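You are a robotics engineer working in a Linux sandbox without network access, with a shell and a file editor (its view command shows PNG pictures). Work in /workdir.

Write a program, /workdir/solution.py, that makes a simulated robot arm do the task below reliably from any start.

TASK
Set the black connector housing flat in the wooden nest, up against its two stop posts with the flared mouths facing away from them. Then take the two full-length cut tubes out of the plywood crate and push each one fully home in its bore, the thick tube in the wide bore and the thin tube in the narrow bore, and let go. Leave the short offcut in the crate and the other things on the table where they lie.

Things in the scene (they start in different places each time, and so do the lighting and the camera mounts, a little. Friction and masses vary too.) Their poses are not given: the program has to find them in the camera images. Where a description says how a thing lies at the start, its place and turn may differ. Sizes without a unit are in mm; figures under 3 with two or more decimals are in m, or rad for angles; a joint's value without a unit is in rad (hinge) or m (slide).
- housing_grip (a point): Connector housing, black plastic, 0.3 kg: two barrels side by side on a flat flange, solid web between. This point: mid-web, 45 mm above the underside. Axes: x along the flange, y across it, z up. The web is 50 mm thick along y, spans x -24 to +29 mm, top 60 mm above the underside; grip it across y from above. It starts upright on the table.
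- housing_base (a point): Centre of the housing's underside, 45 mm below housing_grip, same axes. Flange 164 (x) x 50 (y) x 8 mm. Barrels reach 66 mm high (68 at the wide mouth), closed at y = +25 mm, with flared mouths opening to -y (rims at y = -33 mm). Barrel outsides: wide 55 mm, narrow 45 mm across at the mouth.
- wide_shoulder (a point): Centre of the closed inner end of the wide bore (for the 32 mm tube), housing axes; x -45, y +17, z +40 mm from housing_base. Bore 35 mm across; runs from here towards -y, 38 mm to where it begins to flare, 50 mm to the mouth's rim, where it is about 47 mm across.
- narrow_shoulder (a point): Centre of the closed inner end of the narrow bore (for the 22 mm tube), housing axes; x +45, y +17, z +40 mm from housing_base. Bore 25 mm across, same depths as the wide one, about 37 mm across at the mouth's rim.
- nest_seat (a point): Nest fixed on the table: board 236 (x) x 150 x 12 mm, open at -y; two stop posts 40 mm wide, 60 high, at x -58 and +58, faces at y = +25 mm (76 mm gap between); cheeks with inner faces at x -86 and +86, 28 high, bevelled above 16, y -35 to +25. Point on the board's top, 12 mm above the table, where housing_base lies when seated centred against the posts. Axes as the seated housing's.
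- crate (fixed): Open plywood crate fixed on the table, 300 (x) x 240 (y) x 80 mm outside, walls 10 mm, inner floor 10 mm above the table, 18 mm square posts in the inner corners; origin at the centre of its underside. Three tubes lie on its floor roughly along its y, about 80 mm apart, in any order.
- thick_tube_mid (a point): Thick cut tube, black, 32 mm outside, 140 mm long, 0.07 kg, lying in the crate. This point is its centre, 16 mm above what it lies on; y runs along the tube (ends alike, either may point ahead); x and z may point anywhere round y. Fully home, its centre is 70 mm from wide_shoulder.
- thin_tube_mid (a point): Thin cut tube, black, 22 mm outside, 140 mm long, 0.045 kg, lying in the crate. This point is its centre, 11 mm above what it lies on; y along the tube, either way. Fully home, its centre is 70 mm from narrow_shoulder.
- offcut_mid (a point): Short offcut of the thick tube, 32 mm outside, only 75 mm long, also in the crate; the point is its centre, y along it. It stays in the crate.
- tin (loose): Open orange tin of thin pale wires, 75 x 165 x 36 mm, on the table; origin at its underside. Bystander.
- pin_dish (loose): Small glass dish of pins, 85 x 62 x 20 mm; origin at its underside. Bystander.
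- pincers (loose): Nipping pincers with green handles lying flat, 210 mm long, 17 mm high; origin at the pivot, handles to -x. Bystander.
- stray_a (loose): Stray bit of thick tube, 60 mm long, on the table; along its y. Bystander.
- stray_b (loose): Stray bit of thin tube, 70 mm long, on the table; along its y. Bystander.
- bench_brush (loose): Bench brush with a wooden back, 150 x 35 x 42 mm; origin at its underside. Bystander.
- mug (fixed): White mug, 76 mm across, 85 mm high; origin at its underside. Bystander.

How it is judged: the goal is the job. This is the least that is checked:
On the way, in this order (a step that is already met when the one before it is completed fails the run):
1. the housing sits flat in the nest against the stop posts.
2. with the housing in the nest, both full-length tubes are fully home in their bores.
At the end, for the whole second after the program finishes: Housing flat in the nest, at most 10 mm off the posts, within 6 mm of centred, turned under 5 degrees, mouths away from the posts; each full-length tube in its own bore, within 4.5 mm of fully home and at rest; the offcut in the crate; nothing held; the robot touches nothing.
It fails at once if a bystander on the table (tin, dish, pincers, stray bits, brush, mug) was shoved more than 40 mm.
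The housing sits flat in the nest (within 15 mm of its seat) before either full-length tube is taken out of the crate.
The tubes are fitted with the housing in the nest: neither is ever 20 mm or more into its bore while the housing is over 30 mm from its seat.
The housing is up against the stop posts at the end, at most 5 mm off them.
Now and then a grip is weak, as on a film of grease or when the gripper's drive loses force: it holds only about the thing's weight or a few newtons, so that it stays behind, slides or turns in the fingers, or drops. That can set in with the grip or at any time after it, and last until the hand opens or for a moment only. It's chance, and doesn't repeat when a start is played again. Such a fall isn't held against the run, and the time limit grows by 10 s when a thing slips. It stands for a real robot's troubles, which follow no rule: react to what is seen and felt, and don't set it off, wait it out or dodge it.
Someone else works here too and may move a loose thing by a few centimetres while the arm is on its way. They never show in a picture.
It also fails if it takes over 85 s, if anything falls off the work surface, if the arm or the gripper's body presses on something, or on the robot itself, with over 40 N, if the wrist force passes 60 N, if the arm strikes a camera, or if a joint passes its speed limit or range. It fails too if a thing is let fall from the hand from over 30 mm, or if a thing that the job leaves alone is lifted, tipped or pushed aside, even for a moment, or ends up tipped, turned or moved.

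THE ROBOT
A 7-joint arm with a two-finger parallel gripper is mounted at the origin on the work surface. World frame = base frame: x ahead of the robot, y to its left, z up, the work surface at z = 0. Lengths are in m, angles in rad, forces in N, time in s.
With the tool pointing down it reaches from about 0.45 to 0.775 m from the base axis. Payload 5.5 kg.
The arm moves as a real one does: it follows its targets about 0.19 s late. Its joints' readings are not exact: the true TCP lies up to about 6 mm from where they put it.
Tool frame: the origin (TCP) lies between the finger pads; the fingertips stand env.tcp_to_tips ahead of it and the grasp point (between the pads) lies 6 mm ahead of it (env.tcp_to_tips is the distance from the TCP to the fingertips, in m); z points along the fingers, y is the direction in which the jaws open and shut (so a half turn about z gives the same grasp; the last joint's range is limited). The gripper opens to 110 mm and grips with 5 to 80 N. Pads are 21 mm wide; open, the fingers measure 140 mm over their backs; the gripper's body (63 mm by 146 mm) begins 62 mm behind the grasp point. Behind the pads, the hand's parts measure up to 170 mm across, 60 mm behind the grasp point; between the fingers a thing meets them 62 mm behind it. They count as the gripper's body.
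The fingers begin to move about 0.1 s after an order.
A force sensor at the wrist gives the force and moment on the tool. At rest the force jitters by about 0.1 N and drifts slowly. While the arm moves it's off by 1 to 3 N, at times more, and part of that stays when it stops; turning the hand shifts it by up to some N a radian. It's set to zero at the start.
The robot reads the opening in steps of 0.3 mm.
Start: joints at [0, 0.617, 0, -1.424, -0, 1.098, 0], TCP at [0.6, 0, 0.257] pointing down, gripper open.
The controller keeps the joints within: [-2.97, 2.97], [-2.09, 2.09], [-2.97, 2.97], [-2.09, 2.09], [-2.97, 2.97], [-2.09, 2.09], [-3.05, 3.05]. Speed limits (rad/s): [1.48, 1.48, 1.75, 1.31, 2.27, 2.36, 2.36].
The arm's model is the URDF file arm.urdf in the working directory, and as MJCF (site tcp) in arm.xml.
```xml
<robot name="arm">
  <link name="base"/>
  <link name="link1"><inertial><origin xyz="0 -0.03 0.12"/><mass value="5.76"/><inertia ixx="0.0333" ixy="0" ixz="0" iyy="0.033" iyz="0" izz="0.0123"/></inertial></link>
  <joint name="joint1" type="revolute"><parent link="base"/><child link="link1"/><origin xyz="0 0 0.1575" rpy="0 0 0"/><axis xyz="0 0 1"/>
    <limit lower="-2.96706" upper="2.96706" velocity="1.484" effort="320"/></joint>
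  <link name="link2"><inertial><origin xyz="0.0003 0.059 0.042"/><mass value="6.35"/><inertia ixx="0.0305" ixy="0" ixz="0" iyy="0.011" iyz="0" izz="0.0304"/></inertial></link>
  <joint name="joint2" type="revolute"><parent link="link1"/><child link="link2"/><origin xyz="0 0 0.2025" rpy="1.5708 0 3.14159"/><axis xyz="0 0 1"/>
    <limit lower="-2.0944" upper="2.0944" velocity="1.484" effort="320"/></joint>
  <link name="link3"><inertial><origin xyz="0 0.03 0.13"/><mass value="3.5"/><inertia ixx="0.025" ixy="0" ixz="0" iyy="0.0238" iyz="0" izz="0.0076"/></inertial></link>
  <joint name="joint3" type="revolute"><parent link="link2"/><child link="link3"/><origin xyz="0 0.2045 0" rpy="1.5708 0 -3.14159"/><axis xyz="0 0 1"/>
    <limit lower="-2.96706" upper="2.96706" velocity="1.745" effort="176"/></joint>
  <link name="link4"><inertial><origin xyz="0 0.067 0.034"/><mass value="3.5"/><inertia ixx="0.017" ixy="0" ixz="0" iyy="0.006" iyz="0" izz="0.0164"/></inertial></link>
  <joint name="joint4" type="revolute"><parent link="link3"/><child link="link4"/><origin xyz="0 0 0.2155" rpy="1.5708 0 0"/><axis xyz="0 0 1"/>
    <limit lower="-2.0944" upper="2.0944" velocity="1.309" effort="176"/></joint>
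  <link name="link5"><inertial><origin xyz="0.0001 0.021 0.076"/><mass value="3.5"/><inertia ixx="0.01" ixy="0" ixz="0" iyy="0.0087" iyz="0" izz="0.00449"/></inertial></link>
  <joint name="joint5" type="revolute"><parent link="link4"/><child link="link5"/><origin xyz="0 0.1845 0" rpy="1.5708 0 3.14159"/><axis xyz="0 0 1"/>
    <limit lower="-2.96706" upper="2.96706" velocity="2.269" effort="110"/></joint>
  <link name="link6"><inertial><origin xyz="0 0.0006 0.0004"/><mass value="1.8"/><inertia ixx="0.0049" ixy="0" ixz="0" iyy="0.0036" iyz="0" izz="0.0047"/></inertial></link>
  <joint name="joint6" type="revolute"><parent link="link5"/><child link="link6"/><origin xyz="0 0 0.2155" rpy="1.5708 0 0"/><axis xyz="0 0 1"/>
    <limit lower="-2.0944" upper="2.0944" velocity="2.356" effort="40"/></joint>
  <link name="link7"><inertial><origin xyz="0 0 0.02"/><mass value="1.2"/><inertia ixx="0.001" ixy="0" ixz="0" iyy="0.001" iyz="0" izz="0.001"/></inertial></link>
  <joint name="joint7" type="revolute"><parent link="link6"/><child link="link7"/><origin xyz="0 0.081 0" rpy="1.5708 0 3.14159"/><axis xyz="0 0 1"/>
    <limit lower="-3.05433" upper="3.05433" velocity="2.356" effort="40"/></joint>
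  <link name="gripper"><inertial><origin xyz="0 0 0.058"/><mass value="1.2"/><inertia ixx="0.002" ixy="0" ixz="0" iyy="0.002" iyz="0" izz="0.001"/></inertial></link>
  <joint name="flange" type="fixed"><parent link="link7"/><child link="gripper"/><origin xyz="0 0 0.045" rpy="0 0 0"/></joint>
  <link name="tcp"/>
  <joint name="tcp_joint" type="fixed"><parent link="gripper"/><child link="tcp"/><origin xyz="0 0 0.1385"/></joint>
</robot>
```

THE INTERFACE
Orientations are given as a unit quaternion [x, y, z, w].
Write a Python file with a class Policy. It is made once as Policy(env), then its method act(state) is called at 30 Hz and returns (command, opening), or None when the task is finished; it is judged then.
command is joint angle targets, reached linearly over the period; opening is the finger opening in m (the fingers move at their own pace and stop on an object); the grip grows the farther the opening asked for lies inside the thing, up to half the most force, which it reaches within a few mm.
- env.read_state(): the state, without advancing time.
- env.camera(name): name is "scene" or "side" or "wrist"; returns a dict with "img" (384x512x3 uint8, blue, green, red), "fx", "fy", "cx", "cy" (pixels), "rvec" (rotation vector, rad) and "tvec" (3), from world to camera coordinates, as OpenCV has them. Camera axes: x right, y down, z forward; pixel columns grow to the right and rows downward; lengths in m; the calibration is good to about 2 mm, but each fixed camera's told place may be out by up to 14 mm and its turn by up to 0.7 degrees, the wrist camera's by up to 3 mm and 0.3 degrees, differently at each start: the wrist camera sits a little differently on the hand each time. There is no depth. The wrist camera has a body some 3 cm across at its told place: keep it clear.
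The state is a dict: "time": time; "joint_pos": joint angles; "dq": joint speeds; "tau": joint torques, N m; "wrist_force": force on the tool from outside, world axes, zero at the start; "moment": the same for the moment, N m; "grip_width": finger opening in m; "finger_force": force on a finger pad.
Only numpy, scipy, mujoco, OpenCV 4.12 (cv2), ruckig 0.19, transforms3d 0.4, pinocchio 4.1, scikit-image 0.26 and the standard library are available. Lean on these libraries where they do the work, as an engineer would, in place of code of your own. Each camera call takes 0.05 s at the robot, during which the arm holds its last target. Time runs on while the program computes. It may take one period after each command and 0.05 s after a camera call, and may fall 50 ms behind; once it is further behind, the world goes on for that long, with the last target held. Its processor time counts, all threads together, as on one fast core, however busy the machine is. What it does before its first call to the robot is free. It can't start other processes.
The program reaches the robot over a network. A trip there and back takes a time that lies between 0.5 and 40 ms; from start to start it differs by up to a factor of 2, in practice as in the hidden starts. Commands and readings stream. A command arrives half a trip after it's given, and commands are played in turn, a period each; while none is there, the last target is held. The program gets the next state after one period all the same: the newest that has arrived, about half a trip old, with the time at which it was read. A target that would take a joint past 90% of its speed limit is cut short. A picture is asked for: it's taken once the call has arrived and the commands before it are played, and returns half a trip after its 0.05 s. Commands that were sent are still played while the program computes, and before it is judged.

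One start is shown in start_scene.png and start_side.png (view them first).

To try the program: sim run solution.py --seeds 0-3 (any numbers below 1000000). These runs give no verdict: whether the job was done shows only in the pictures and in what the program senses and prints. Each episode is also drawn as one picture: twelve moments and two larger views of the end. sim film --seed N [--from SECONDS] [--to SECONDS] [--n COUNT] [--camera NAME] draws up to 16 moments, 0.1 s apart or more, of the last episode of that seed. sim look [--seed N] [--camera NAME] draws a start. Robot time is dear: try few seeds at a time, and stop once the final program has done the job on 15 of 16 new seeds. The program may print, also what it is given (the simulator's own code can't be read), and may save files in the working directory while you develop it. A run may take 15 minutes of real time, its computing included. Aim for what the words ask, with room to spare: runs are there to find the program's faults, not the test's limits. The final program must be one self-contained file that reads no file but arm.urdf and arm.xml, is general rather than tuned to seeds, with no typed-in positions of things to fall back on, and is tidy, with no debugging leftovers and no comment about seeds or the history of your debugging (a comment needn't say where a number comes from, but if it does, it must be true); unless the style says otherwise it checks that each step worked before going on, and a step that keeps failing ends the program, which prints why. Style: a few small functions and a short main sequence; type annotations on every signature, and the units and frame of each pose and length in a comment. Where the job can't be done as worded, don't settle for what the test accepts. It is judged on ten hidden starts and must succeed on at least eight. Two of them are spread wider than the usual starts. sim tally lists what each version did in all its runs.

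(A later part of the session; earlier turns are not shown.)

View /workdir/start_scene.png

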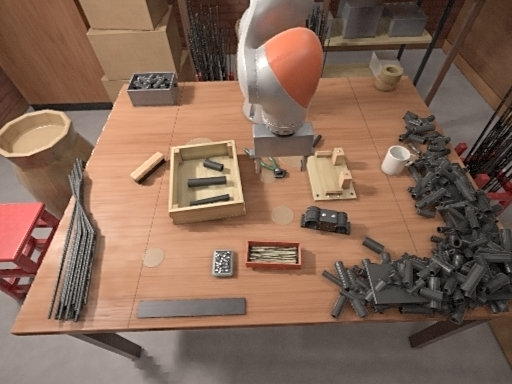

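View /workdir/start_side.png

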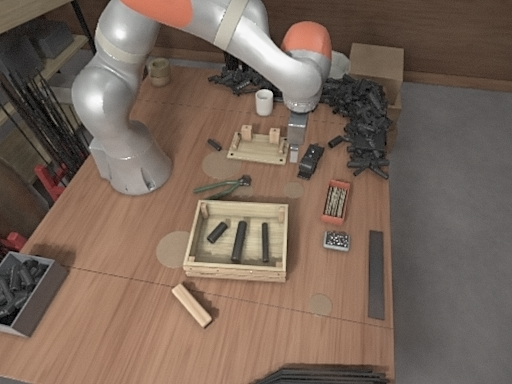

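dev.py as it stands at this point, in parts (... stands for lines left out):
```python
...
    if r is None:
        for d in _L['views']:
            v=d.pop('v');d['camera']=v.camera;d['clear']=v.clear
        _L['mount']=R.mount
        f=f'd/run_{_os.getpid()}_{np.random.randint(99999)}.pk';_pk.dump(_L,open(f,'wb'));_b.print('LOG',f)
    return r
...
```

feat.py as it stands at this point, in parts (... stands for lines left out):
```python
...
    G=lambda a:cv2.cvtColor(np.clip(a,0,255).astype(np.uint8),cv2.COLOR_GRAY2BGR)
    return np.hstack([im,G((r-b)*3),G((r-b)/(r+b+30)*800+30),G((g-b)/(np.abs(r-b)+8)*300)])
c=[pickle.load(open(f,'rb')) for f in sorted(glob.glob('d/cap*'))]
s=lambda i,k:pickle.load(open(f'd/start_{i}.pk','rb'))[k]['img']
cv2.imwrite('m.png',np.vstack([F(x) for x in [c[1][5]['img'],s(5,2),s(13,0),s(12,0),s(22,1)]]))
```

```bash
cd /workdir; cat > edit2.py <<'E'
s=open('work.py').read()
def rep(a,b):
    global s
    assert s.count(a)==1,(s.count(a),a);s=s.replace(a,b)
def btw(a,b,new):
    global s
    i=s.index(a);j=s.index(b,i);s=s[:i]+new+s[j:]
rep("box((-100, 100), (-64, 60), (1,)), box((-106, 106), (-23, 13), (1,)), box((-58, 58), (39,), (61,))])",
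    "box((-100, 100), (-62, 62), (1,)), box((-106, 106), (-21, 15), (1,)), box((-58, 58), (41,), (61,))])")
btw("        self.bright = red /","        self.clear = np.ones",'''        self.bright = relative(red)
        self.warm = relative(red - blue)  # about 1 on lit wood, near 0 on plastic and steel
        self.tint = relative(cv2.GaussianBlur((red - blue) / (red + 25), (0, 0), 1.5))  # the same, but also 1 in shadow
        self.black = np.clip((0.7 - self.tint) / 0.3, 0, 1) * (self.green < 150) * (self.green < red + 12)
        self.yellow = (self.green - blue) / (np.abs(red - blue) + 8) * (self.warm > 0.35)  # higher on plywood than on the table
''')
rep("class View:",'''def relative(image: Array) -> Array:
    """The image scaled so that the wood, which fills most of it, reads about 1."""
    return image / max(float(np.percentile(image[::4, ::4], 70)), 0.01)


class View:''')
s=s.replace("view.dark","view.black")
rep("return offsets[best + 1] + 0.5 * vertex, top","return offsets[best + 1] + 0.5 * vertex, top / (np.abs(profile[rows, best + 1]) + 0.3)")
rep("and how steeply.","and how steeply for its level there.")
rep("black = (sample(view.warm, pixels) < 0.4) &","black = (sample(view.tint, pixels) < 0.55) &")
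rep("passes = [(view.warm, 14), (view.warm, 7),","passes = [(view.tint + view.warm, 14), (view.tint + view.warm, 7),")
btw("    def floor(self","    def fitted_parts",'''    def floor(self, points: Array) -> float:
        """Height (m) of the highest of table, nest board and crate floor under any of the world points (n, 3)."""
        def over(frame: Array, half: tuple[float, float]) -> bool:
            return bool(np.any(np.all(np.abs(apply(inv(frame), points)[:, :2]) < half, axis=1)))

        raised = max(BOARD_TOP * over(self.nest, (0.118, 0.075)), CRATE_FLOOR * over(self.crate, (0.150, 0.120)))
        return self.nest[2, 3] - BOARD_TOP + raised

''')
btw("def see_lying_tube","# ---------------------------------------------------------------- robot",'''def see_lying_tube(view: View, near: Array, half: float, site: Site) -> Array | None:
    """Pose of a loose full-length tube, thick or thin, that lies within half (m) of the pose near."""
    view.ignore(site.housing, site.fitted_parts())
    z = site.floor(near[None, :3, 3]) + 0.014
    for place, score in find_rectangles([(view, view.black)], z, near[:2, 3], half, (0.140, 0.024), 4):
        place = place @ QUARTER
        length = dark_run(view, place, 1) + dark_run(view, place, -1)
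        print("  cand", round(score, 2), length)  #D
        if score > 0.4 and 0.110 < length < 0.185:
            place[2, 3] = site.floor(place[None, :3, 3])
            flat, leaning = (max((fit_tube(view, tube, pose(z=tube.radius) @ place, slack) for tube in site.loose),
                                 key=lambda fit: fit[1])
                             for slack in ((0.005, 0.005, 0.0003, 0.05, 1e-5, 0.003), (0.008, 0.008, 0.01, 0.05, 1e-5, 0.15)))
            print("  flat", round(flat[1], 2), coords(flat[0]) * 1000, "lean", round(leaning[1], 2), coords(leaning[0]) * 1000)  #D
            leans = leaning[1] > flat[1] + 0.1 and abs(leaning[0][2, 1]) > 0.05 and leaning[0][2, 3] > flat[0][2, 3]
            return (leaning if leans else flat)[0]
    return None


def plan_tube_grasp(view: View, lying: Array, wrist: float, site: Site) -> Array | None:
    """A hand pose on the lying tube, near its middle, with room for the open fingers; wrist is the last joint's angle."""
    others = ((view.tint < 0.6) & (view.clear > 0)).astype(np.uint8)
    view.paint(others, lying, TUBES[0].parts, 0, 8)
    pixels = np.argwhere(cv2.erode(others, np.ones((5, 5))))[::3, ::-1]
    centred = level(handy(lying @ QUARTER, wrist))
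    points = apply(inv(centred), np.vstack([view.on_plane(pixels, lying[2, 3]), site.obstacles()]))
    footprint = np.array([0.0105, site.tube_opening / 2 + FINGER_THICKNESS])  # half sizes, hand frame

    def room(shift: Array) -> float:
        return np.min(np.max(np.abs(points - shift)[:, :2] - footprint, axis=1))

    shifts = box((0, -10, 10, -20, 20, -30, -40), (0, -3, 3), (0,))
    best = max(shifts, key=lambda shift: min(room(shift), 0.005) - 0.05 * abs(shift[0]) - 0.4 * abs(shift[1]))
    print("room", round(room(shifts[0]) * 1000), best * 1000, round(room(best) * 1000))  #D
    if room(best) < -0.004:
        return None
    grasp = leaned(centred @ pose(*best) @ inv(QUARTER), QUARTER) @ QUARTER
    tips = apply(grasp, box((-1e3, 1e3), (-1e3, 0, 1e3), (0,)) * np.r_[footprint + 0.003, 0] - (0, 0, TIP_DEPTH))
    return pose(z=max(site.floor(tips) + 0.003 - tips[:, 2].min(), -0.002)) @ grasp


''')
rep('''        slowest = np.max(''','''        if norm((self.hand_at(path[-1]) - goal)[:3, 3]) > 0.002:
            print("a pose is out of reach")
            return False
        slowest = np.max(''')
rep('''False if stopped by a force over limit (N) or a drop."""''','''False if out of reach, or stopped by a drop or limit (N)."""''')
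rep("low + 0.02, high - 0.02","low + 0.012, high - 0.012")
rep("        while gone < travel and not self.dropped:","        while gone < travel + 0.15 * speed and not self.dropped:")
rep("            goal[:3, 3] += advance * direction + give","            goal[:3, 3] += advance * direction * (gone < travel) + give")
btw("    def look_from","def wrist_angle",'''    def look_from(self, place: Array, z: float) -> Steps:
        """Look down from hand height z over a pose, leaning or moving in or out to stay within reach."""
        x, y, _, yaw = coords(place)[:4]
        hand = leaned(pose(x, y, z, yaw) @ inv(QUARTER), QUARTER) @ QUARTER
        if overreach(hand) > 0:
            scale = np.clip(np.hypot(x, y), *REACH) / np.hypot(x, y)
            hand = pose(scale * x, scale * y, z, yaw)
        yield from self.move(hand)
        return (yield from self.look())


def overreach(hand: Array) -> float:
    """By how much (m) a hand pose puts the wrist's centre too near to the shoulder or too far from it."""
    distance = norm(apply(hand, np.array([0, 0, 0.2705])) - (0, 0, 0.36))
    return max(0.423 - distance, distance - 0.800, 0)


def leaned(frame: Array, hand: Array) -> Array:
    """The frame, turned about its y as little as brings the hand (a pose in that frame) within reach."""
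    options = [frame @ pose(pitch=angle) for angle in sorted(np.linspace(-0.3, 0.3, 31), key=abs)]
    return next((option for option in options if overreach(option @ hand) == 0), frame)


''')
btw("def between","def handy",'''def between(start: Array, end: Array, share: float) -> Array:
    """The hand pose a share of the way round the base, turning the way that the last joint allows."""
    a, b = (np.r_[np.hypot(*hand[:2, 3]), np.arctan2(*hand[1::-1, 3]), hand[2, 3], wrist_angle(hand), coords(hand)[4:]]
            for hand in (start, end))
    radius, bearing, z, wrist, pitch, roll = a + share * (b - a)
    return pose(radius * np.cos(bearing), radius * np.sin(bearing), z, bearing - wrist, pitch, roll)


''')
rep('"""Straight to a hand pose','"""Go to a hand pose');rep("Straight-line motion, touch","Motion, touch")
btw("def find_nest","class Policy",open('job.txt').read())
rep('''def survey(views: Sequence[View]) -> tuple[Array, Array]:
    """Rough poses of the crate and the nest, each up to a half turn, from the fixed cameras."""''','''def survey(views: Sequence[View]) -> tuple[Array, Array, list[Array]]:
    """Rough poses, each up to a half turn, of the crate, the nest and what may be the housing, from the fixed cameras."""''')
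rep("    return crate @ pose(z=-CRATE_TOP), nest\n",'''    blacks = find_rectangles([(view, view.black) for view in views], 0.040, ahead, 0.5, (0.150, 0.055), 3, crate)
    return crate @ pose(z=-CRATE_TOP), nest, [place for place, _ in blacks]
''')
open('work.py','w').write(s)
E
cat > job.txt <<'E'
def find_nest(robot: Robot, rough: Array) -> Steps:
    """The nest's pose, from a wide look and then a close one."""
    for z, back in ((0.21, 0.02), (0.28, 0.0), (0.24, -0.05)):
        nest = see_nest((yield from robot.look_from(handy(rough @ QUARTER) @ pose(-back), z)))
        if nest is not None:
            close = see_nest((yield from robot.look_from(nest @ QUARTER @ pose(-0.03), 0.15)))
            print("nest", coords(nest) * 1000, None if close is None else coords(inv(nest) @ close) * 1000)  #D
            return nest if close is None else close
    raise Failed("cannot make out the nest's screws")


def find_housing(robot: Robot, site: Site, places: Sequence[Array]) -> Steps:
    """Locate the housing from above the first of the places (poses) that shows it."""
    for place in places:
        for z, turn in ((0.19, 0.0), (0.26, 0.8)):
            view = yield from robot.look_from(handy(place @ pose(yaw=turn), 0.3 * robot.joints[6]), z)
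            seen = see_housing(view, site.nest)
            if seen is not None:
                site.housing = seen
                return
    raise Failed("cannot see the housing standing upright")


def is_seated(site: Site) -> bool:
    """Whether the housing stands flat between the cheeks and against the posts."""
    return bool(np.all(np.abs(coords(inv(site.nest) @ site.housing)) < (0.0055, 0.0025, 0.005, 0.04, 0.07, 0.07)))


def pick_housing(robot: Robot, site: Site) -> Steps:
    """Grip the web and lift a little; returns the housing's pose in the hand frame, or None."""
    grip = min(WEB_GRIP, WEB_GRIP @ pose(yaw=np.pi),
               key=lambda option: max(abs(wrist_angle(frame @ option)) for frame in (site.housing, site.nest)))
    robot.opening = HOUSING_OPENING
    for _ in range(TRIES):
        aimed = site.housing @ grip
        seen = see_housing((yield from robot.look_from(aimed, aimed[2, 3] + 0.075)), site.nest)
        if seen is None:
            return None
        site.housing, grasp = seen, pose(*coords(seen @ grip)[:5])
        print("housing", coords(seen) * 1000)  #D
        if norm((grasp - aimed)[:2, 3]) < 0.006:
            break
    if not ((yield from robot.move(grasp @ pose(z=0.050))) and (yield from robot.move(grasp, 0.12, 8))):
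        return None
    if (yield from robot.close_on([0.050])) is None:
        return None
    yield from robot.move(pose(z=0.015) @ grasp, 0.1)
    return (yield from check_housing_held(robot, inv(grip)))


def check_housing_held(robot: Robot, expected: Array) -> Steps:
    """The housing's pose in the hand frame, or None if it has slipped far from the expected one."""
    view = yield from robot.look()
    seen, share = fit_housing(view, robot.hand @ expected, (0.004, 0.001, 0.004, 0.01, 0.06, 0.01))
    slip = coords(inv(robot.hand @ expected) @ seen)
    print("held", round(share, 2), slip * 1000)  #D
    if robot.dropped or share < 0.6 or (expected @ pose(*slip))[2, 3] < -WEB_GRIP[2, 3] - 0.008:
        return None
    return expected if norm(slip[:3]) < 0.0025 else expected @ pose(*slip)


def carry_height(start: Array, end: Array, site: Site) -> float:
    """Height (m) for the housing's underside between two hand poses: low, unless crate or posts are near."""
    footprint = box(range(-86, 87, 12), (-33, 33), (0,))
    swept = np.vstack([apply(between(start, end, share), footprint) for share in np.linspace(0, 1, 20)])
    near_crate = np.all(np.abs(apply(inv(site.crate), swept)[:, :2]) < (0.180, 0.150), axis=1)
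    near_posts = np.all(np.abs(apply(inv(site.nest @ pose(y=0.039)), swept)[:, :2]) < (0.085, 0.019), axis=1)
    return site.nest[2, 3] + (0.088 if near_crate.any() or near_posts.any() else 0.050)


def place_housing(robot: Robot, site: Site, held: Array) -> Steps:
    """Carry the housing (held: its pose in the hand frame) to the nest, set it down and slide it to the posts.

    Returns False if it was lost or slipped on the way.
    """
    front = level(site.nest @ pose(y=-0.016) @ inv(held))
    front[2, 3] = carry_height(robot.hand, front, site) - held[2, 3]
    print("carry", front[2, 3])  #D
    if not ((yield from robot.rise(front[2, 3], 0.25)) and (yield from robot.move(front, 0.25))):
        return False
    yield from robot.ease(16)
    held = yield from check_housing_held(robot, held)
    if held is None:
        return False
    down = level(site.nest @ pose(y=-0.003) @ inv(held))
    if not ((yield from robot.move(pose(z=0.036) @ down, 0.2, 10)) and (yield from robot.move(pose(z=0.004) @ down, 0.08, 10))):
        return False
    touched = yield from robot.press(DOWN, 0.008, 0.015, 7)
    print("touch", touched, coords(inv(down) @ robot.hand) * 1000)  #D
    yield from robot.ease(4)
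    touched = yield from robot.press(site.nest[:3, 1], 0.006, 0.004, 8)
    print("posts", touched, coords(inv(down) @ robot.hand) * 1000)  #D
    return True


def set_down(robot: Robot, site: Site, lowest: float) -> Steps:
    """Lower what is still in the fingers until it rests, the hand staying lowest (m) above the surface."""
    if robot.held_width and not robot.dropped:
        yield from robot.ease(12)
        floor = site.floor(apply(robot.hand, box((-15, 15), (-45, 45), (0,))))
        yield from robot.press(DOWN, robot.hand[2, 3] - floor - lowest, 0.06, 7)


def seat_housing(robot: Robot, site: Site, places: Sequence[Array]) -> Steps:
    """Bring the housing from one of the places (poses) into the nest."""
    yield from find_housing(robot, site, places)
    for _ in range(TRIES):
        held = yield from pick_housing(robot, site)
        if held is None or not (yield from place_housing(robot, site, held)):
            print("the housing was missed or has slipped")
            yield from set_down(robot, site, 0.032)
        yield from robot.let_go(HOUSING_OPENING)
        seen = see_housing((yield from robot.look()), site.nest)
        if seen is None:
            yield from find_housing(robot, site, [robot.hand, site.housing, site.nest])
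        else:
            site.housing = seen
        print("seat", coords(inv(site.nest) @ site.housing) * 1000)  #D
        if is_seated(site):
            return
    raise Failed("the housing would not seat in the nest")


def find_tube(robot: Robot, site: Site, first: Array) -> Steps:
    """A loose tube's pose; looks at first (a pose, y along the tube), then in the crate, then along the table."""
    crate, nest = (np.arctan2(*frame[1::-1, 3]) for frame in (site.crate, site.nest))
    sweep = [pose(yaw=bearing) @ pose(0.58) for bearing in np.linspace(1.2 * crate - 0.2 * nest, nest, 7)]
    sweep.sort(key=lambda place: norm((place - first)[:2, 3]))
    robot.opening = WIDE_OPEN
    for place in [first, *([] if first is site.crate else [site.crate]), *sweep]:
        view = yield from robot.look_from(handy(place @ QUARTER, robot.joints[6]) @ pose(-0.01), 0.26)
        if place is site.crate:
            site.crate = see_crate(view, site.crate)
            print("crate", coords(inv(place) @ site.crate) * 1000)  #D
        lying = see_lying_tube(view, place, 0.22, site)
        if lying is not None:
            return lying
    raise Failed("cannot find a loose tube")


def pick_tube(robot: Robot, site: Site, lying: Array) -> Steps:
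    """Grip the lying tube and lift it clear; returns which it is and its pose in the hand frame, or None."""
    robot.opening = site.tube_opening
    for still in (0.004, 0.0015, 0.0015, 0.0015, 0.0015):
        view = yield from robot.look_from(handy(lying @ QUARTER, robot.joints[6]), OVER_ALL)
        aimed, lying = lying, see_lying_tube(view, lying, 0.1, site)
        if lying is None:
            return None
        if abs((inv(aimed) @ lying)[0, 3]) < still and norm((lying - aimed)[:2, 3]) < 0.010:
            break
    else:
        return None
    grasp = plan_tube_grasp(view, lying, robot.joints[6], site)
    if grasp is None:
        print("no room for the fingers beside a tube")
        return None
    if not ((yield from robot.move(pose(z=OVER_ALL - 0.01 - grasp[2, 3]) @ grasp)) and (yield from robot.move(grasp, 0.2, 8))):
        return None
    which = yield from robot.close_on([2 * tube.radius for tube in site.loose])
    along, _, above, _, _, _ = coords(inv(grasp) @ lying)
    slope = (inv(grasp) @ lying)[:3, 1]
    tilt = np.arctan(slope[2] / slope[0])
    if which is None or not (yield from robot.rise(OVER_ALL + 0.07 * abs(tilt), 0.3)):
        return None
    tube = site.loose[which]
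    held = yield from check_tube_held(robot, tube, pose(along, 0, above, -np.pi / 2, 0, tilt))
    return None if held is None else (tube, held)


def check_tube_held(robot: Robot, tube: Tube, expected: Array) -> Steps:
    """The tube's pose in the hand frame (its +y leading), or None if it is lost or has turned too far."""
    view = yield from robot.look()
    fits = []
    for tilt in (0, -0.25, 0.25):
        guess = robot.hand @ expected @ pose(roll=tilt)
        fits.append(fit_tube(view, tube, guess, (0.001, 0.006, 0.003, 0.01, 1e-5, 0.1)))
        if fits[-1][1] > 0.85:
            break
    seen, share = max(fits, key=lambda fit: fit[1])
    held = inv(robot.hand) @ seen
    print("held", tube.name, round(share, 2), coords(expected) * 1000, coords(held) * 1000)  #D
    return held if share > 0.55 and abs(held[2, 1]) < 0.45 and not robot.dropped else None


def push_home(robot: Robot, site: Site, tube: Tube, held: Array) -> Steps:
    """Push the held tube along its bore until it stops, or until the fingers near the mouth's rim."""
    to_home = -(inv(site.nest @ tube.at_bore(0)) @ robot.hand @ held)[1, 3]
    to_rim = -0.033 - 0.0105 - (inv(site.housing) @ robot.hand)[1, 3]
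    travel = min(to_home + 0.003, to_rim - 0.003 - 0.03 * abs(held[2, 1]))
    stopped = yield from robot.press(site.housing[:3, 1], travel, 0.03, 12, 0.0004)
    print("insert", stopped, coords(inv(site.housing @ tube.at_bore(0)) @ robot.hand @ held) * 1000)  #D


def insert_tube(robot: Robot, site: Site, tube: Tube, held: Array) -> Steps:
    """Carry the tube (held: its pose in the hand frame) to its bore and push it in; False if lost on the way."""
    def hand_for(gap: float, lift: float = 0) -> Array:
        start = leaned(site.housing @ tube.at_bore(0.064), inv(held))
        return pose(z=lift) @ start @ pose(y=0.064 - gap) @ inv(held)

    if not (yield from robot.move(hand_for(0.025, 0.070), 0.4)):
        return False
    view = yield from robot.look()
    view.ignore(robot.hand @ held, tube.parts)
    seen = see_housing(view, site.nest)
    print("housing", None if seen is None else coords(inv(site.nest) @ seen) * 1000)  #D
    site.housing = site.housing if seen is None else level(seen)
    if norm((site.housing - site.nest)[:3, 3]) > 0.025:
        raise Failed("the housing has left the nest")
    if not ((yield from robot.move(hand_for(0.064, 0.060))) and (yield from robot.move(hand_for(0.062), 0.25, 10))):
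        return False
    yield from robot.ease(16)
    for _ in range(TRIES):
        before, held = held, (yield from check_tube_held(robot, tube, held))
        if held is None:
            return False
        if norm((held - before) @ [0, 0.070, 0, 1]) < 0.004:
            break
        yield from robot.move(hand_for(0.062), 0.1, 10)
    yield from robot.move(hand_for(0.055), 0.1, 10)
    yield from push_home(robot, site, tube, held)
    return not robot.dropped


def check_bore(robot: Robot, site: Site, tube: Tube) -> Steps:
    """The tube's pose if it is in its bore, else None."""
    robot.opening = WIDE_OPEN
    view = yield from robot.look_from(site.housing @ pose(y=-0.070) @ QUARTER, 0.16)
    seen = see_housing(view, site.nest)
    site.housing = site.housing if seen is None else level(seen)
    run = dark_run(view, site.housing @ pose(tube.bore_x, -0.040, 0.036), -1) - 0.090
    view.ignore(site.housing, HOUSING)
    found, share = max((fit_tube(view, tube, site.housing @ tube.at_bore(gap) @ pose(z=-0.003, roll=0.06),
                                 (0.002, 0.003, 0.002, 0.03, 1e-5, 0.03)) for gap in (0, np.clip(run, 0, 0.035))),
                       key=lambda fit: fit[1])
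    print("bore", tube.name, round(share, 2), round(run * 1000), coords(inv(site.nest @ tube.at_bore(0)) @ found) * 1000, None if seen is None else coords(inv(site.nest) @ seen) * 1000)  #D
    offset = (inv(site.housing @ tube.at_bore(0)) @ found)[:3, 3]
    return found if share > 0.65 and np.all(np.abs(offset) < (0.008, 0.035, 0.016)) else None


def finish_tube(robot: Robot, site: Site, tube: Tube) -> Steps:
    """See that the tube is home, gripping and pushing it again if not; False if it is not in its bore at all."""
    for _ in range(TRIES):
        found = yield from check_bore(robot, site, tube)
        if found is None:
            return False
        if (inv(site.nest @ tube.at_bore(0)) @ found)[1, 3] > -0.002:
            return True
        print(f"the {tube.name} is not home yet")
        robot.opening = 2 * (tube.radius + FINGER_GAP)
        grasp = leaned(level(found @ pose(y=-0.012)), QUARTER) @ QUARTER
        if ((yield from robot.move(pose(z=0.060) @ grasp)) and (yield from robot.move(grasp, 0.12, 8))
                and (yield from robot.close_on([2 * tube.radius])) is not None):
            yield from robot.ease(16)
            yield from push_home(robot, site, tube, inv(grasp) @ found)
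        yield from robot.let_go(2 * (tube.radius + FINGER_GAP))
    raise Failed(f"the {tube.name} would not go home")


def fit_tubes(robot: Robot, site: Site) -> Steps:
    """Take the loose tubes one by one until both are seen to be home."""
    place = site.crate
    for _ in range(len(TUBES) + TRIES):
        taken = yield from pick_tube(robot, site, (yield from find_tube(robot, site, place)))
        if taken is None or not (yield from insert_tube(robot, site, *taken)):
            print("a tube was missed or has slipped")
            yield from set_down(robot, site, TIP_DEPTH + 0.008)
        place = level(robot.hand @ QUARTER)
        yield from robot.let_go(site.tube_opening)
        if taken is not None and norm((place - site.housing @ taken[0].at_bore(0))[:3, 3]) < 0.06:
            for tube in [tube for tube in TUBES if tube is taken[0] or tube not in site.loose]:
                home = yield from finish_tube(robot, site, tube)
                site.loose = [other for other in site.loose if other is not tube] + ([] if home else [tube])
            place = place if taken[0] in site.loose else site.crate
        if not site.loose:
            return
    raise Failed("cannot get the tubes into their bores")


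def job(robot: Robot) -> Steps:
    """The main sequence."""
    robot.calibrate()
    crate, nest, housings = survey([View(robot.env.camera(name)) for name in ("scene", "side")])
    site = Site(crate, (yield from find_nest(robot, nest)), housings[0], list(TUBES))
    robot.site = site  #D
    yield from seat_housing(robot, site, housings)
    yield from fit_tubes(robot, site)
    if not is_seated(site):
        raise Failed("the housing has left its seat")
    print("done: the housing is seated and both tubes are home")


E
python edit2.py; python - <<'E'
s=open('/workdir/work.py').read()
s=s.replace('''    def open_to(self, opening: float) -> Steps:
        self.opening, self.held_width = opening, 0.0
        yield from self.wait(0.4)
''','''    def let_go(self, opening: float) -> Steps:
        """Open the fingers to opening (m) and rise clear."""
        self.opening, self.held_width = opening, 0.0
        yield from self.wait(0.35)
        yield from self.rise(OVER_ALL)
''').replace("self.opening = 0.110","self.opening = WIDE_OPEN").replace("REACH = (0.43","WIDE_OPEN, HOUSING_OPENING = 0.110, 0.068  # m between the pads\nREACH = (0.43")
open('/workdir/work.py','w').write(s)
s=open('/workdir/hook.txt').read().replace("_L['mount']=R.mount","_L['mount']=R.mount;S=getattr(R,'site',None);_L['site']=S and (S.crate,S.nest,S.housing)")
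open('/workdir/hook.txt','w').write(s)
E
cat > t6.py <<'E'
from dv import *
ims=[]
for i in range(24):
    S=pickle.load(open(f'd/start_{i}.pk','rb'));V=[View(c) for c in S[:2]];cr,ne,hs=survey(V)
    print(i,np.array([s for _,s in find_rectangles([(v,v.black) for v in V],.04,np.array([.6,0]),.5,(.15,.055),3,cr)])*10,end='; ')
    v=V[0];v.img=S[0]['img'].copy();draw(v,cr,[box((-150,150),(-120,120),(80,))]);draw(v,ne,[box((-118,118),(-75,75),(0,))]);draw(v,hs[0],[box((-75,75),(-30,30),(0,))],(0,255,255))
    ims.append(v.img[90:320,120:460])
sheet(ims,6)
E
python t6.py; ./go.sh 2-5
```

View /workdir/m.png

```text
0 [5.5 3.  2.9]; 1 [5.5 3.  2.7]; 2 [5.  3.1 3. ]; 3 [4.7 3.2 2.9]; 4 [4.9 2.9 2.6]; 5 [5.6 3.9 3.1]; 6 [4.5 4.  3. ]; 7 [5.5 3.3 2.8]; 8 [5.  3.3 3.1]; 9 [5.6 3.4 3.1]; 10 [4.7 3.8 2.3]; 11 [5.5 3.8 2.7]; 12 [4.7 3.8 3.7]; 13 [5.6 3.6 3.4]; 14 [4.1 2.8 2.5]; 15 [5.  3.7 3. ]; 16 [6.5 3.7 3.5]; 17 [5.7 3.4 3. ]; 18 [5.9 4.  3.6]; 19 [5.  3.6 3. ]; 20 [5.  3.1 2.9]; 21 [5.5 3.6 3.4]; 22 [4.7 3.  2.9]; 23 [6.1 3.6 3. ]; seed 2: ran (45.54 s, 0.24 s of it while the program computed)
  peaks (forces smoothed over 0.04 s; joint_speed as a share of its limit): {'wrist_N': 22.31, 'joint_speed': 0.7}; upsets: ['housing was moved 19 mm at 3.4 s']
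  printed:
    [  2.5|4] nest [435.8 187.7  15.  -63.4   0.    0. ] [-0.   0.1  0.3 -0.2  0.   0. ]
    [  6.5|6] housing [  662.     -9.8     3.3 -2063.6     0.      0. ]
    [  8.7|7] held 0.96 [  0.5  -0.1  -0.3   0.8 -16.    7. ]
    [  8.7|7] carry 0.14329621960653402
    [ 11.4|8] held 0.97 [  0.6  -0.1  -0.6   1.8 -22.3   5.2]
    [ 13.4|8] touch True [-0.   0.1 -1.7  0.2  0.   0.1]
    [ 14.9|8] posts True [-0.1  3.1 -1.8 -0.2  0.5 -0.6]
    [ 16.1|9] seat [ 0.  -0.4  0.  -1.7  0.   0. ]
    [ 17.9|10] crate [ 10.    6.2   0.8 -41.6  -0.    0. ]
    [ 17.9|10]   cand 0.8 0.14300000000000002
    [ 17.9|10]   flat 0.98 [ 520.2 -362.    24.3 2935.4   -0.    -0. ] lean 0.97 [ 520.6 -362.    22.1 2941.8   -0.   -35.8]
    [ 19.0|11]   cand 0.76 0.14500000000000002
    [ 19.0|11]   flat 1.0 [ 520.2 -361.4   24.3 2938.7    0.    -0.1] lean 1.0 [ 520.1 -361.8   26.9 2938.8    0.    20.8]
    [ 19.0|11] room 21 [0. 0. 0.] 21
    [ 21.5|12] held thin tube 0.95 [    0.      0.     -5.  -1570.8     0.     -0.1] [   -0.5    -0.1    -3.  -1570.7     0.     68.4]
    [ 23.8|13] housing [0.5 0.1 0.  0.9 0.  0. ]
    [ 25.4|14] held thin tube 0.95 [   -0.5    -0.1    -3.  -1570.7     0.     68.4] [   -0.3    -0.     -3.5 -1571.3     0.      3.4]
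    [ 26.2|15] held thin tube 0.95 [   -0.3    -0.     -3.5 -1571.3     0.      3.4] [   -0.2    -0.     -3.5 -1571.3     0.     -5.9]
    [ 28.7|15] insert True [-0.   0.4 -0.   0.   0.1 -0.1]
    [ 30.5|16] bore thin tube 1.0 -3 [  0.8   0.1  -3.5 -12.5   0.6  67.5] [ 0.6 -0.3  0.  -3.1  0.   0. ]
    [ 32.2|17] crate [-0.1  2.6  1.1 -8.7  0.  -0. ]
    [ 32.2|17]   cand 0.76 0.14800000000000002
    [ 32.2|17]   flat 1.0 [ 438.9 -353.6   29.3 2913.6    0.     0. ] lean 1.0 [ 438.9 -353.6   28.2 2912.8   -0.     6. ]
    [ 33.3|18]   cand 0.81 0.149
    [ 33.3|18]   flat 1.0 [ 438.6 -353.3   29.3 2916.9   -0.    -0.1] lean 0.99 [ 438.6 -353.4   29.9 2916.9    0.   -16.5]
    [ 33.3|18] room 27 [0. 0. 0.] 27
    [ 35.8|19] held thick tube 0.97 [   -0.      0.      0.  -1570.8     0.      0.1] [    0.1     0.      2.1 -1572.      0.     13.6]
    [ 37.7|20] housing [ 0.5 -0.6  0.  -0.7  0.   0. ]
    [ 39.3|21] held thick tube 0.96 [    0.1     0.      2.1 -1572.      0.     13.6] [    0.4     0.1     1.1 -1572.7     0.    -23.4]
    [ 42.1|21] insert True [ -0.1   0.9  -0.   -0.5 140.5  -0.9]
    [ 43.8|22] bore thick tube 1.0 0 [ 1.1  0.7 -3.3  9.1 -0.5 66. ] [ 0.7 -0.3  0.   0.4  0.   0. ]
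    [ 44.2|23] bore thin tube 1.0 -3 [  0.7   0.3  -3.5 -11.6   0.6  67.9] [ 0.6 -0.3  0.  -1.3  0.   0. ]
    [ 44.2|23] done: the housing is seated and both tubes are home
seed 3: ran (44.79 s, 0.28 s of it while the program computed)
  peaks (forces smoothed over 0.04 s; joint_speed as a share of its limit): {'wrist_N': 23.64, 'joint_speed': 0.7}; upsets: ['housing was moved 25 mm at 0.7 s']
  printed:
    [  2.4|4] nest [ 561.4  311.    15.9 -131.3    0.     0. ] [-0.   0.5  0.5 -1.2  0.   0. ]
    [  5.0|6] housing [ 534.6  154.1    4.5 -299.     0.     0. ]
    [  7.2|7] held 0.93 [  0.4  -0.3  -2.    2.2 -26.7   2.7]
    [  7.2|7] carry 0.10648834482969285
    [  9.2|8] held 0.96 [  1.8  -0.2  -6.1   1.2 -60.    2.2]
    [ 11.0|8] touch True [ 0.1 -0.1 -1.4 -0.1 -0.1 -0.1]
    [ 12.5|8] posts True [ 0.2  2.7 -1.6 -0.4  0.3 -1.2]
    [ 13.7|9] seat [ 0.6 -0.5 -0.  -0.9  0.   0. ]
    [ 15.7|10] crate [ 7.1  3.1  0.2 15.4  0.  -0. ]
    [ 15.7|10]   cand 0.85 0.14800000000000002
    [ 15.7|10]   flat 0.94 [ 499.1 -333.3   30.5 3001.1   -0.     0. ] lean 0.98 [ 499.1 -331.5   24.9 3001.2   -0.    -7.6]
    [ 16.8|11]   cand 0.88 0.146
    [ 16.8|11]   flat 0.99 [ 498.5 -333.8   30.4 3003.1   -0.     0. ] lean 0.99 [ 498.5 -333.8   27.3 3003.3   -0.    -6.3]
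    [ 16.8|11] room 22 [0. 0. 0.] 22
    [ 19.3|12] held thick tube 0.96 [    0.      0.     -0.1 -1570.8     0.      0. ] [   -0.9    -0.1    -0.2 -1570.     -0.     12.6]
    [ 21.4|13] housing [ 1.1 -0.6  0.   1.8  0.   0. ]
    [ 23.1|14] held thick tube 0.95 [   -0.9    -0.1    -0.2 -1570.     -0.     12.6] [   -0.7    -0.1    -0.3 -1568.8    -0.     -5.9]
    [ 25.6|14] insert True [-0.1  1.  -0.1 -0.2  0.6 -0.9]
    [ 27.4|15] bore thick tube 0.99 1 [ 1.4  0.5 -3.7  5.6 -0.5 67.7] [ 1.1 -0.6 -0.  -2.   0.   0. ]
    [ 29.3|16] crate [ 1.3  5.5  0.3 -4.7  0.   0. ]
    [ 29.3|16]   cand 0.69 0.14300000000000002
    [ 29.3|16]   flat 0.97 [ 573.  -357.8   25.5 2759.1   -0.     0. ] lean 0.98 [ 573.6 -358.    23.5 2754.2   -0.    19.2]
    [ 30.4|17]   cand 0.0 0.0
    [ 30.4|17]   cand 0.0 0.0
    [ 30.4|17]   cand 0.0 0.0
    [ 30.4|17]   cand 0.0 0.0
    [ 30.4|17] a tube was missed or has slipped
    [ 31.9|18]   cand 0.69 0.14300000000000002
    [ 31.9|18]   flat 0.99 [ 573.6 -357.1   25.5 2758.1    0.     0.1] lean 0.99 [ 573.8 -356.6   24.9 2758.6   -0.    46.5]
    [ 33.0|19]   cand 0.0 0.0
    [ 33.0|19]   cand 0.0 0.0
    [ 33.0|19]   cand 0.0 0.0
    [ 33.0|19]   cand 0.0 0.0
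    [ 33.0|19] a tube was missed or has slipped
    [ 34.4|20]   cand 0.69 0.14300000000000002
    [ 34.4|20]   flat 0.99 [ 573.5 -357.    25.5 2759.2    0.     0.1] lean 0.99 [ 573.4 -357.3   22.4 2758.5    0.    61.8]
    [ 35.5|21]   cand 0.0 0.0
    [ 35.5|21]   cand 0.0 0.0
    [ 35.5|21]   cand 0.0 0.0
    [ 35.5|21]   cand 0.0 0.0
    [ 35.5|21] a tube was missed or has slipped
    [ 36.9|22]   cand 0.69 0.14200000000000002
    [ 36.9|22]   flat 0.98 [ 573.5 -357.1   25.5 2758.     0.     0. ] lean 0.99 [ 573.4 -357.5   22.4 2757.     0.    68.1]
    [ 38.0|23]   cand 0.0 0.0
    [ 38.0|23]   cand 0.0 0.0
    [ 38.0|23]   cand 0.0 0.0
    [ 38.0|23]   cand 0.0 0.0
    [ 38.0|23] a tube was missed or has slipped
    [ 39.4|24]   cand 0.69 0.14200000000000002
    [ 39.4|24]   flat 0.99 [ 573.5 -357.    25.5 2759.2    0.     0. ] lean 0.99 [ 573.5 -357.3   22.2 2758.7    0.    67.3]
    [ 40.5|25]   cand 0.0 0.0
    [ 40.5|25]   cand 0.0 0.0
    [ 40.5|25]   cand 0.0 0.0
    [ 40.5|25]   cand 0.0 0.0
    [ 40.5|25] a tube was missed or has slipped
    [ 41.9|26]   cand 0.69 0.14300000000000002
    [ 41.9|26]   flat 0.99 [ 573.6 -357.    25.5 2759.1    0.     0. ] lean 0.99 [ 573.5 -357.3   22.  2757.9    0.    69. ]
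    [ 43.0|27]   cand 0.0 0.0
    [ 43.0|27]   cand 0.0 0.0
    [ 43.0|27]   cand 0.0 0.0
    [ 43.0|27]   cand 0.0 0.0
    [ 43.0|27] a tube was missed or has slipped
    [ 43.5|27] giving up: cannot get the tubes into their bores
seed 4: ran (44.4 s, 0.23 s of it while the program computed)
  peaks (forces smoothed over 0.04 s; joint_speed as a share of its limit): {'wrist_N': 23.22, 'joint_speed': 0.7}
  printed:
    [  2.5|4] nest [525.3 289.1  15.6  -5.6   0.    0. ] [ 0.   0.4  0.5 -0.9  0.   0. ]
    [  6.3|6] housing [  554.5    86.5     4.  -2192.4     0.      0. ]
    [  8.5|7] held 0.87 [ -0.1   0.1  -2.1  -0.9 -15.1   9.1]
    [  8.5|7] carry 0.10601138138465468
    [ 11.2|8] held 0.96 [ -0.1  -0.2  -2.2   3.1 -16.4   5. ]
    [ 12.9|8] touch True [-0.1 -0.   0.1  0.   0.2 -0. ]
    [ 14.4|8] posts True [-0.2  3.2 -0.1 -0.3  0.8 -1. ]
    [ 15.6|9] seat [-0.5 -0.3 -0.  -1.1  0.   0. ]
    [ 17.3|10] crate [ -7.5  -4.8   0.4 -42.3   0.   -0. ]
    [ 17.3|10]   cand 0.83 0.14500000000000002
    [ 17.3|10]   flat 0.98 [ 445.4 -170.6   30.  2941.9   -0.    -0. ] lean 0.98 [ 445.2 -170.4   29.1 2937.9   -0.   -16.7]
    [ 18.4|11]   cand 0.85 0.139
    [ 18.4|11]   flat 1.0 [ 444.6 -171.    30.  2941.    -0.     0. ] lean 1.0 [ 444.6 -170.9   27.7 2940.8    0.     5.1]
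    [ 18.4|11] room 19 [0. 0. 0.] 19
    [ 20.9|12] held thick tube 0.95 [    0.      0.     -0.  -1570.8    -0.      0. ] [   -0.1    -0.2     0.8 -1569.1    -0.    -11.1]
    [ 23.1|13] housing [-0.4 -0.4  0.  -1.6  0.   0. ]
    [ 24.8|14] held thick tube 0.95 [   -0.1    -0.2     0.8 -1569.1    -0.    -11.1] [    0.1     0.1    -0.1 -1569.2    -0.    -21.6]
    [ 27.4|14] insert True [-0.1  1.  -0.1 -0.4  0.7 -1.1]
    [ 29.1|15] bore thick tube 1.0 0 [ 0.   0.2 -3.6  6.2 -0.4 67.1] [-0.3 -0.4  0.  -1.1  0.   0. ]
    [ 30.7|16] crate [ 2.2  3.5  1.4 -7.3 -0.  -0. ]
    [ 30.7|16]   cand 0.67 0.14100000000000001
    [ 30.7|16]   flat 0.98 [ 600.9 -182.3   25.  3030.6   -0.     0. ] lean 0.97 [ 601.  -182.3   24.3 3025.4   -0.    28.5]
    [ 31.8|17]   cand 0.65 0.139
    [ 31.8|17]   flat 1.0 [ 600.8 -181.1   25.  3032.3   -0.    -0.1] lean 1.0 [ 600.8 -181.4   26.5 3031.7   -0.   -47.9]
    [ 31.8|17] room 22 [0. 0. 0.] 22
    [ 34.3|18] held thin tube 1.0 [    0.      0.     -5.  -1570.8     0.      0.1] [    0.3    -0.1    -2.9 -1569.     -0.     39.7]
    [ 36.0|19] housing [-0.4 -0.1  0.   1.4  0.   0. ]
    [ 37.6|20] held thin tube 1.0 [    0.3    -0.1    -2.9 -1569.     -0.     39.7] [    0.8     0.1    -3.7 -1570.2     0.    -22. ]
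    [ 38.3|21] held thin tube 1.0 [    0.8     0.1    -3.7 -1570.2     0.    -22. ] [    0.7     0.1    -3.9 -1571.1     0.    -26.1]
    [ 40.9|21] insert True [-0.1  1.  -0.1 -0.3  0.6 -1.1]
    [ 42.7|22] bore thick tube 1.0 0 [ 0.   0.3 -3.6  6.4 -0.3 66.7] [-0.4 -0.4  0.   1.9  0.   0. ]
    [ 43.0|23] bore thin tube 0.99 -3 [ -0.6   0.2  -3.2 -17.6   1.   64.4] [-0.4 -0.4  0.  -0.6  0.   0. ]
    [ 43.0|23] done: the housing is seated and both tubes are home
seed 5: ran (41.63 s, 0.23 s of it while the program computed)
  peaks (forces smoothed over 0.04 s; joint_speed as a share of its limit): {'wrist_N': 23.06, 'joint_speed': 0.7}
  printed:
    [  2.6|4] nest [584.7 228.2  16.   44.9   0.    0. ] [-0.   0.4  0.3 -0.5  0.   0. ]
    [  5.1|6] housing [ 606.1   80.7    4.3 -130.3    0.     0. ]
    [  7.3|7] held 0.86 [  0.6  -0.2  -1.6   2.1 -27.9   0.3]
    [  7.3|7] carry 0.10634862277518833
    [  9.2|8] held 0.95 [  0.6  -0.2  -1.4   2.3 -26.8   0.5]
    [ 10.9|8] touch True [-0.1 -0.   0.   0.   0.3 -0.1]
    [ 12.5|8] posts True [-0.2  3.2 -0.2 -0.4  0.8 -1. ]
    [ 13.7|9] seat [-0.5 -0.4  0.  -1.   0.   0. ]
    [ 15.2|10] crate [-11.9  -4.4   0.2  18.2   0.   -0. ]
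    [ 15.2|10]   cand 0.86 0.148
    [ 15.2|10]   flat 1.0 [ 568.7 -132.6   30.3 2974.4    0.     0. ] lean 0.96 [ 568.9 -131.3   26.3 2973.7    0.    -3.5]
    [ 16.2|11]   cand 0.9 0.137
    [ 16.2|11]   flat 0.99 [ 568.4 -132.6   30.3 2976.3   -0.     0. ] lean 1.0 [ 568.4 -132.3   27.1 2975.7   -0.    19.8]
    [ 16.2|11] room 30 [0. 0. 0.] 30
    [ 18.8|12] held thick tube 0.96 [    0.      0.     -0.1 -1570.8     0.      0. ] [   -0.7    -0.      0.5 -1572.6     0.     17.5]
    [ 21.2|13] housing [ 0.1 -0.4  0.   2.   0.   0. ]
    [ 22.8|14] held thick tube 0.97 [   -0.7    -0.      0.5 -1572.6     0.     17.5] [   -0.4    -0.1    -0.2 -1571.1    -0.     -4.3]
    [ 25.4|14] insert True [-0.   0.7 -0.   0.   0.  -0. ]
    [ 27.2|15] bore thick tube 1.0 0 [ 0.5 -0.2 -3.6 12.3 -0.6 66.5] [ 0.  -0.3  0.   1.6  0.   0. ]
    [ 28.6|16] crate [ 0.9  4.1  0.6 -8.5  0.  -0. ]
    [ 28.6|16]   cand 0.77 0.14200000000000002
    [ 28.6|16]   flat 1.0 [ 487.6 -140.4   25.3 3012.    -0.     0. ] lean 1.0 [ 486.4 -140.7   20.4 3030.     0.    86. ]
    [ 29.8|17]   cand 0.74 0.136
    [ 29.8|17]   flat 1.0 [ 487.  -140.8   25.3 3013.6    0.     0. ] lean 1.0 [ 487.  -140.9   21.1 3013.5   -0.    -1.4]
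    [ 29.8|17] room 20 [0. 0. 0.] 20
    [ 32.3|18] held thin tube 1.0 [    0.      0.     -5.  -1570.8     0.     -0. ] [    0.1    -0.2    -4.5 -1571.6    -0.     11.4]
    [ 33.8|19] housing [-0.1  0.1  0.  -1.6  0.   0. ]
    [ 35.4|20] held thin tube 1.0 [    0.1    -0.2    -4.5 -1571.6    -0.     11.4] [    0.1    -0.1    -4.8 -1571.3    -0.      4.4]
    [ 38.0|20] insert True [-0.   1.  -0.1 -0.3  0.3 -1. ]
    [ 39.9|21] bore thick tube 1.0 1 [ 0.6 -0.1 -3.6 11.6 -0.7 65.8] [ 0.  -0.3  0.   0.6  0.   0. ]
    [ 40.3|22] bore thin tube 1.0 -3 [ 0.  -0.3 -3.8 -9.9  0.7 67.1] [-0.  -0.4  0.   1.4  0.   0. ]
    [ 40.3|22] done: the housing is seated and both tubes are home
seed 2 drawn, picture: /workdir/pics/film_41_2.png
seed 3 drawn, picture: /workdir/pics/film_41_3.png
seed 4 drawn, picture: /workdir/pics/film_41_4.png
seed 5 drawn, picture: /workdir/pics/film_41_5.png
4 run
```

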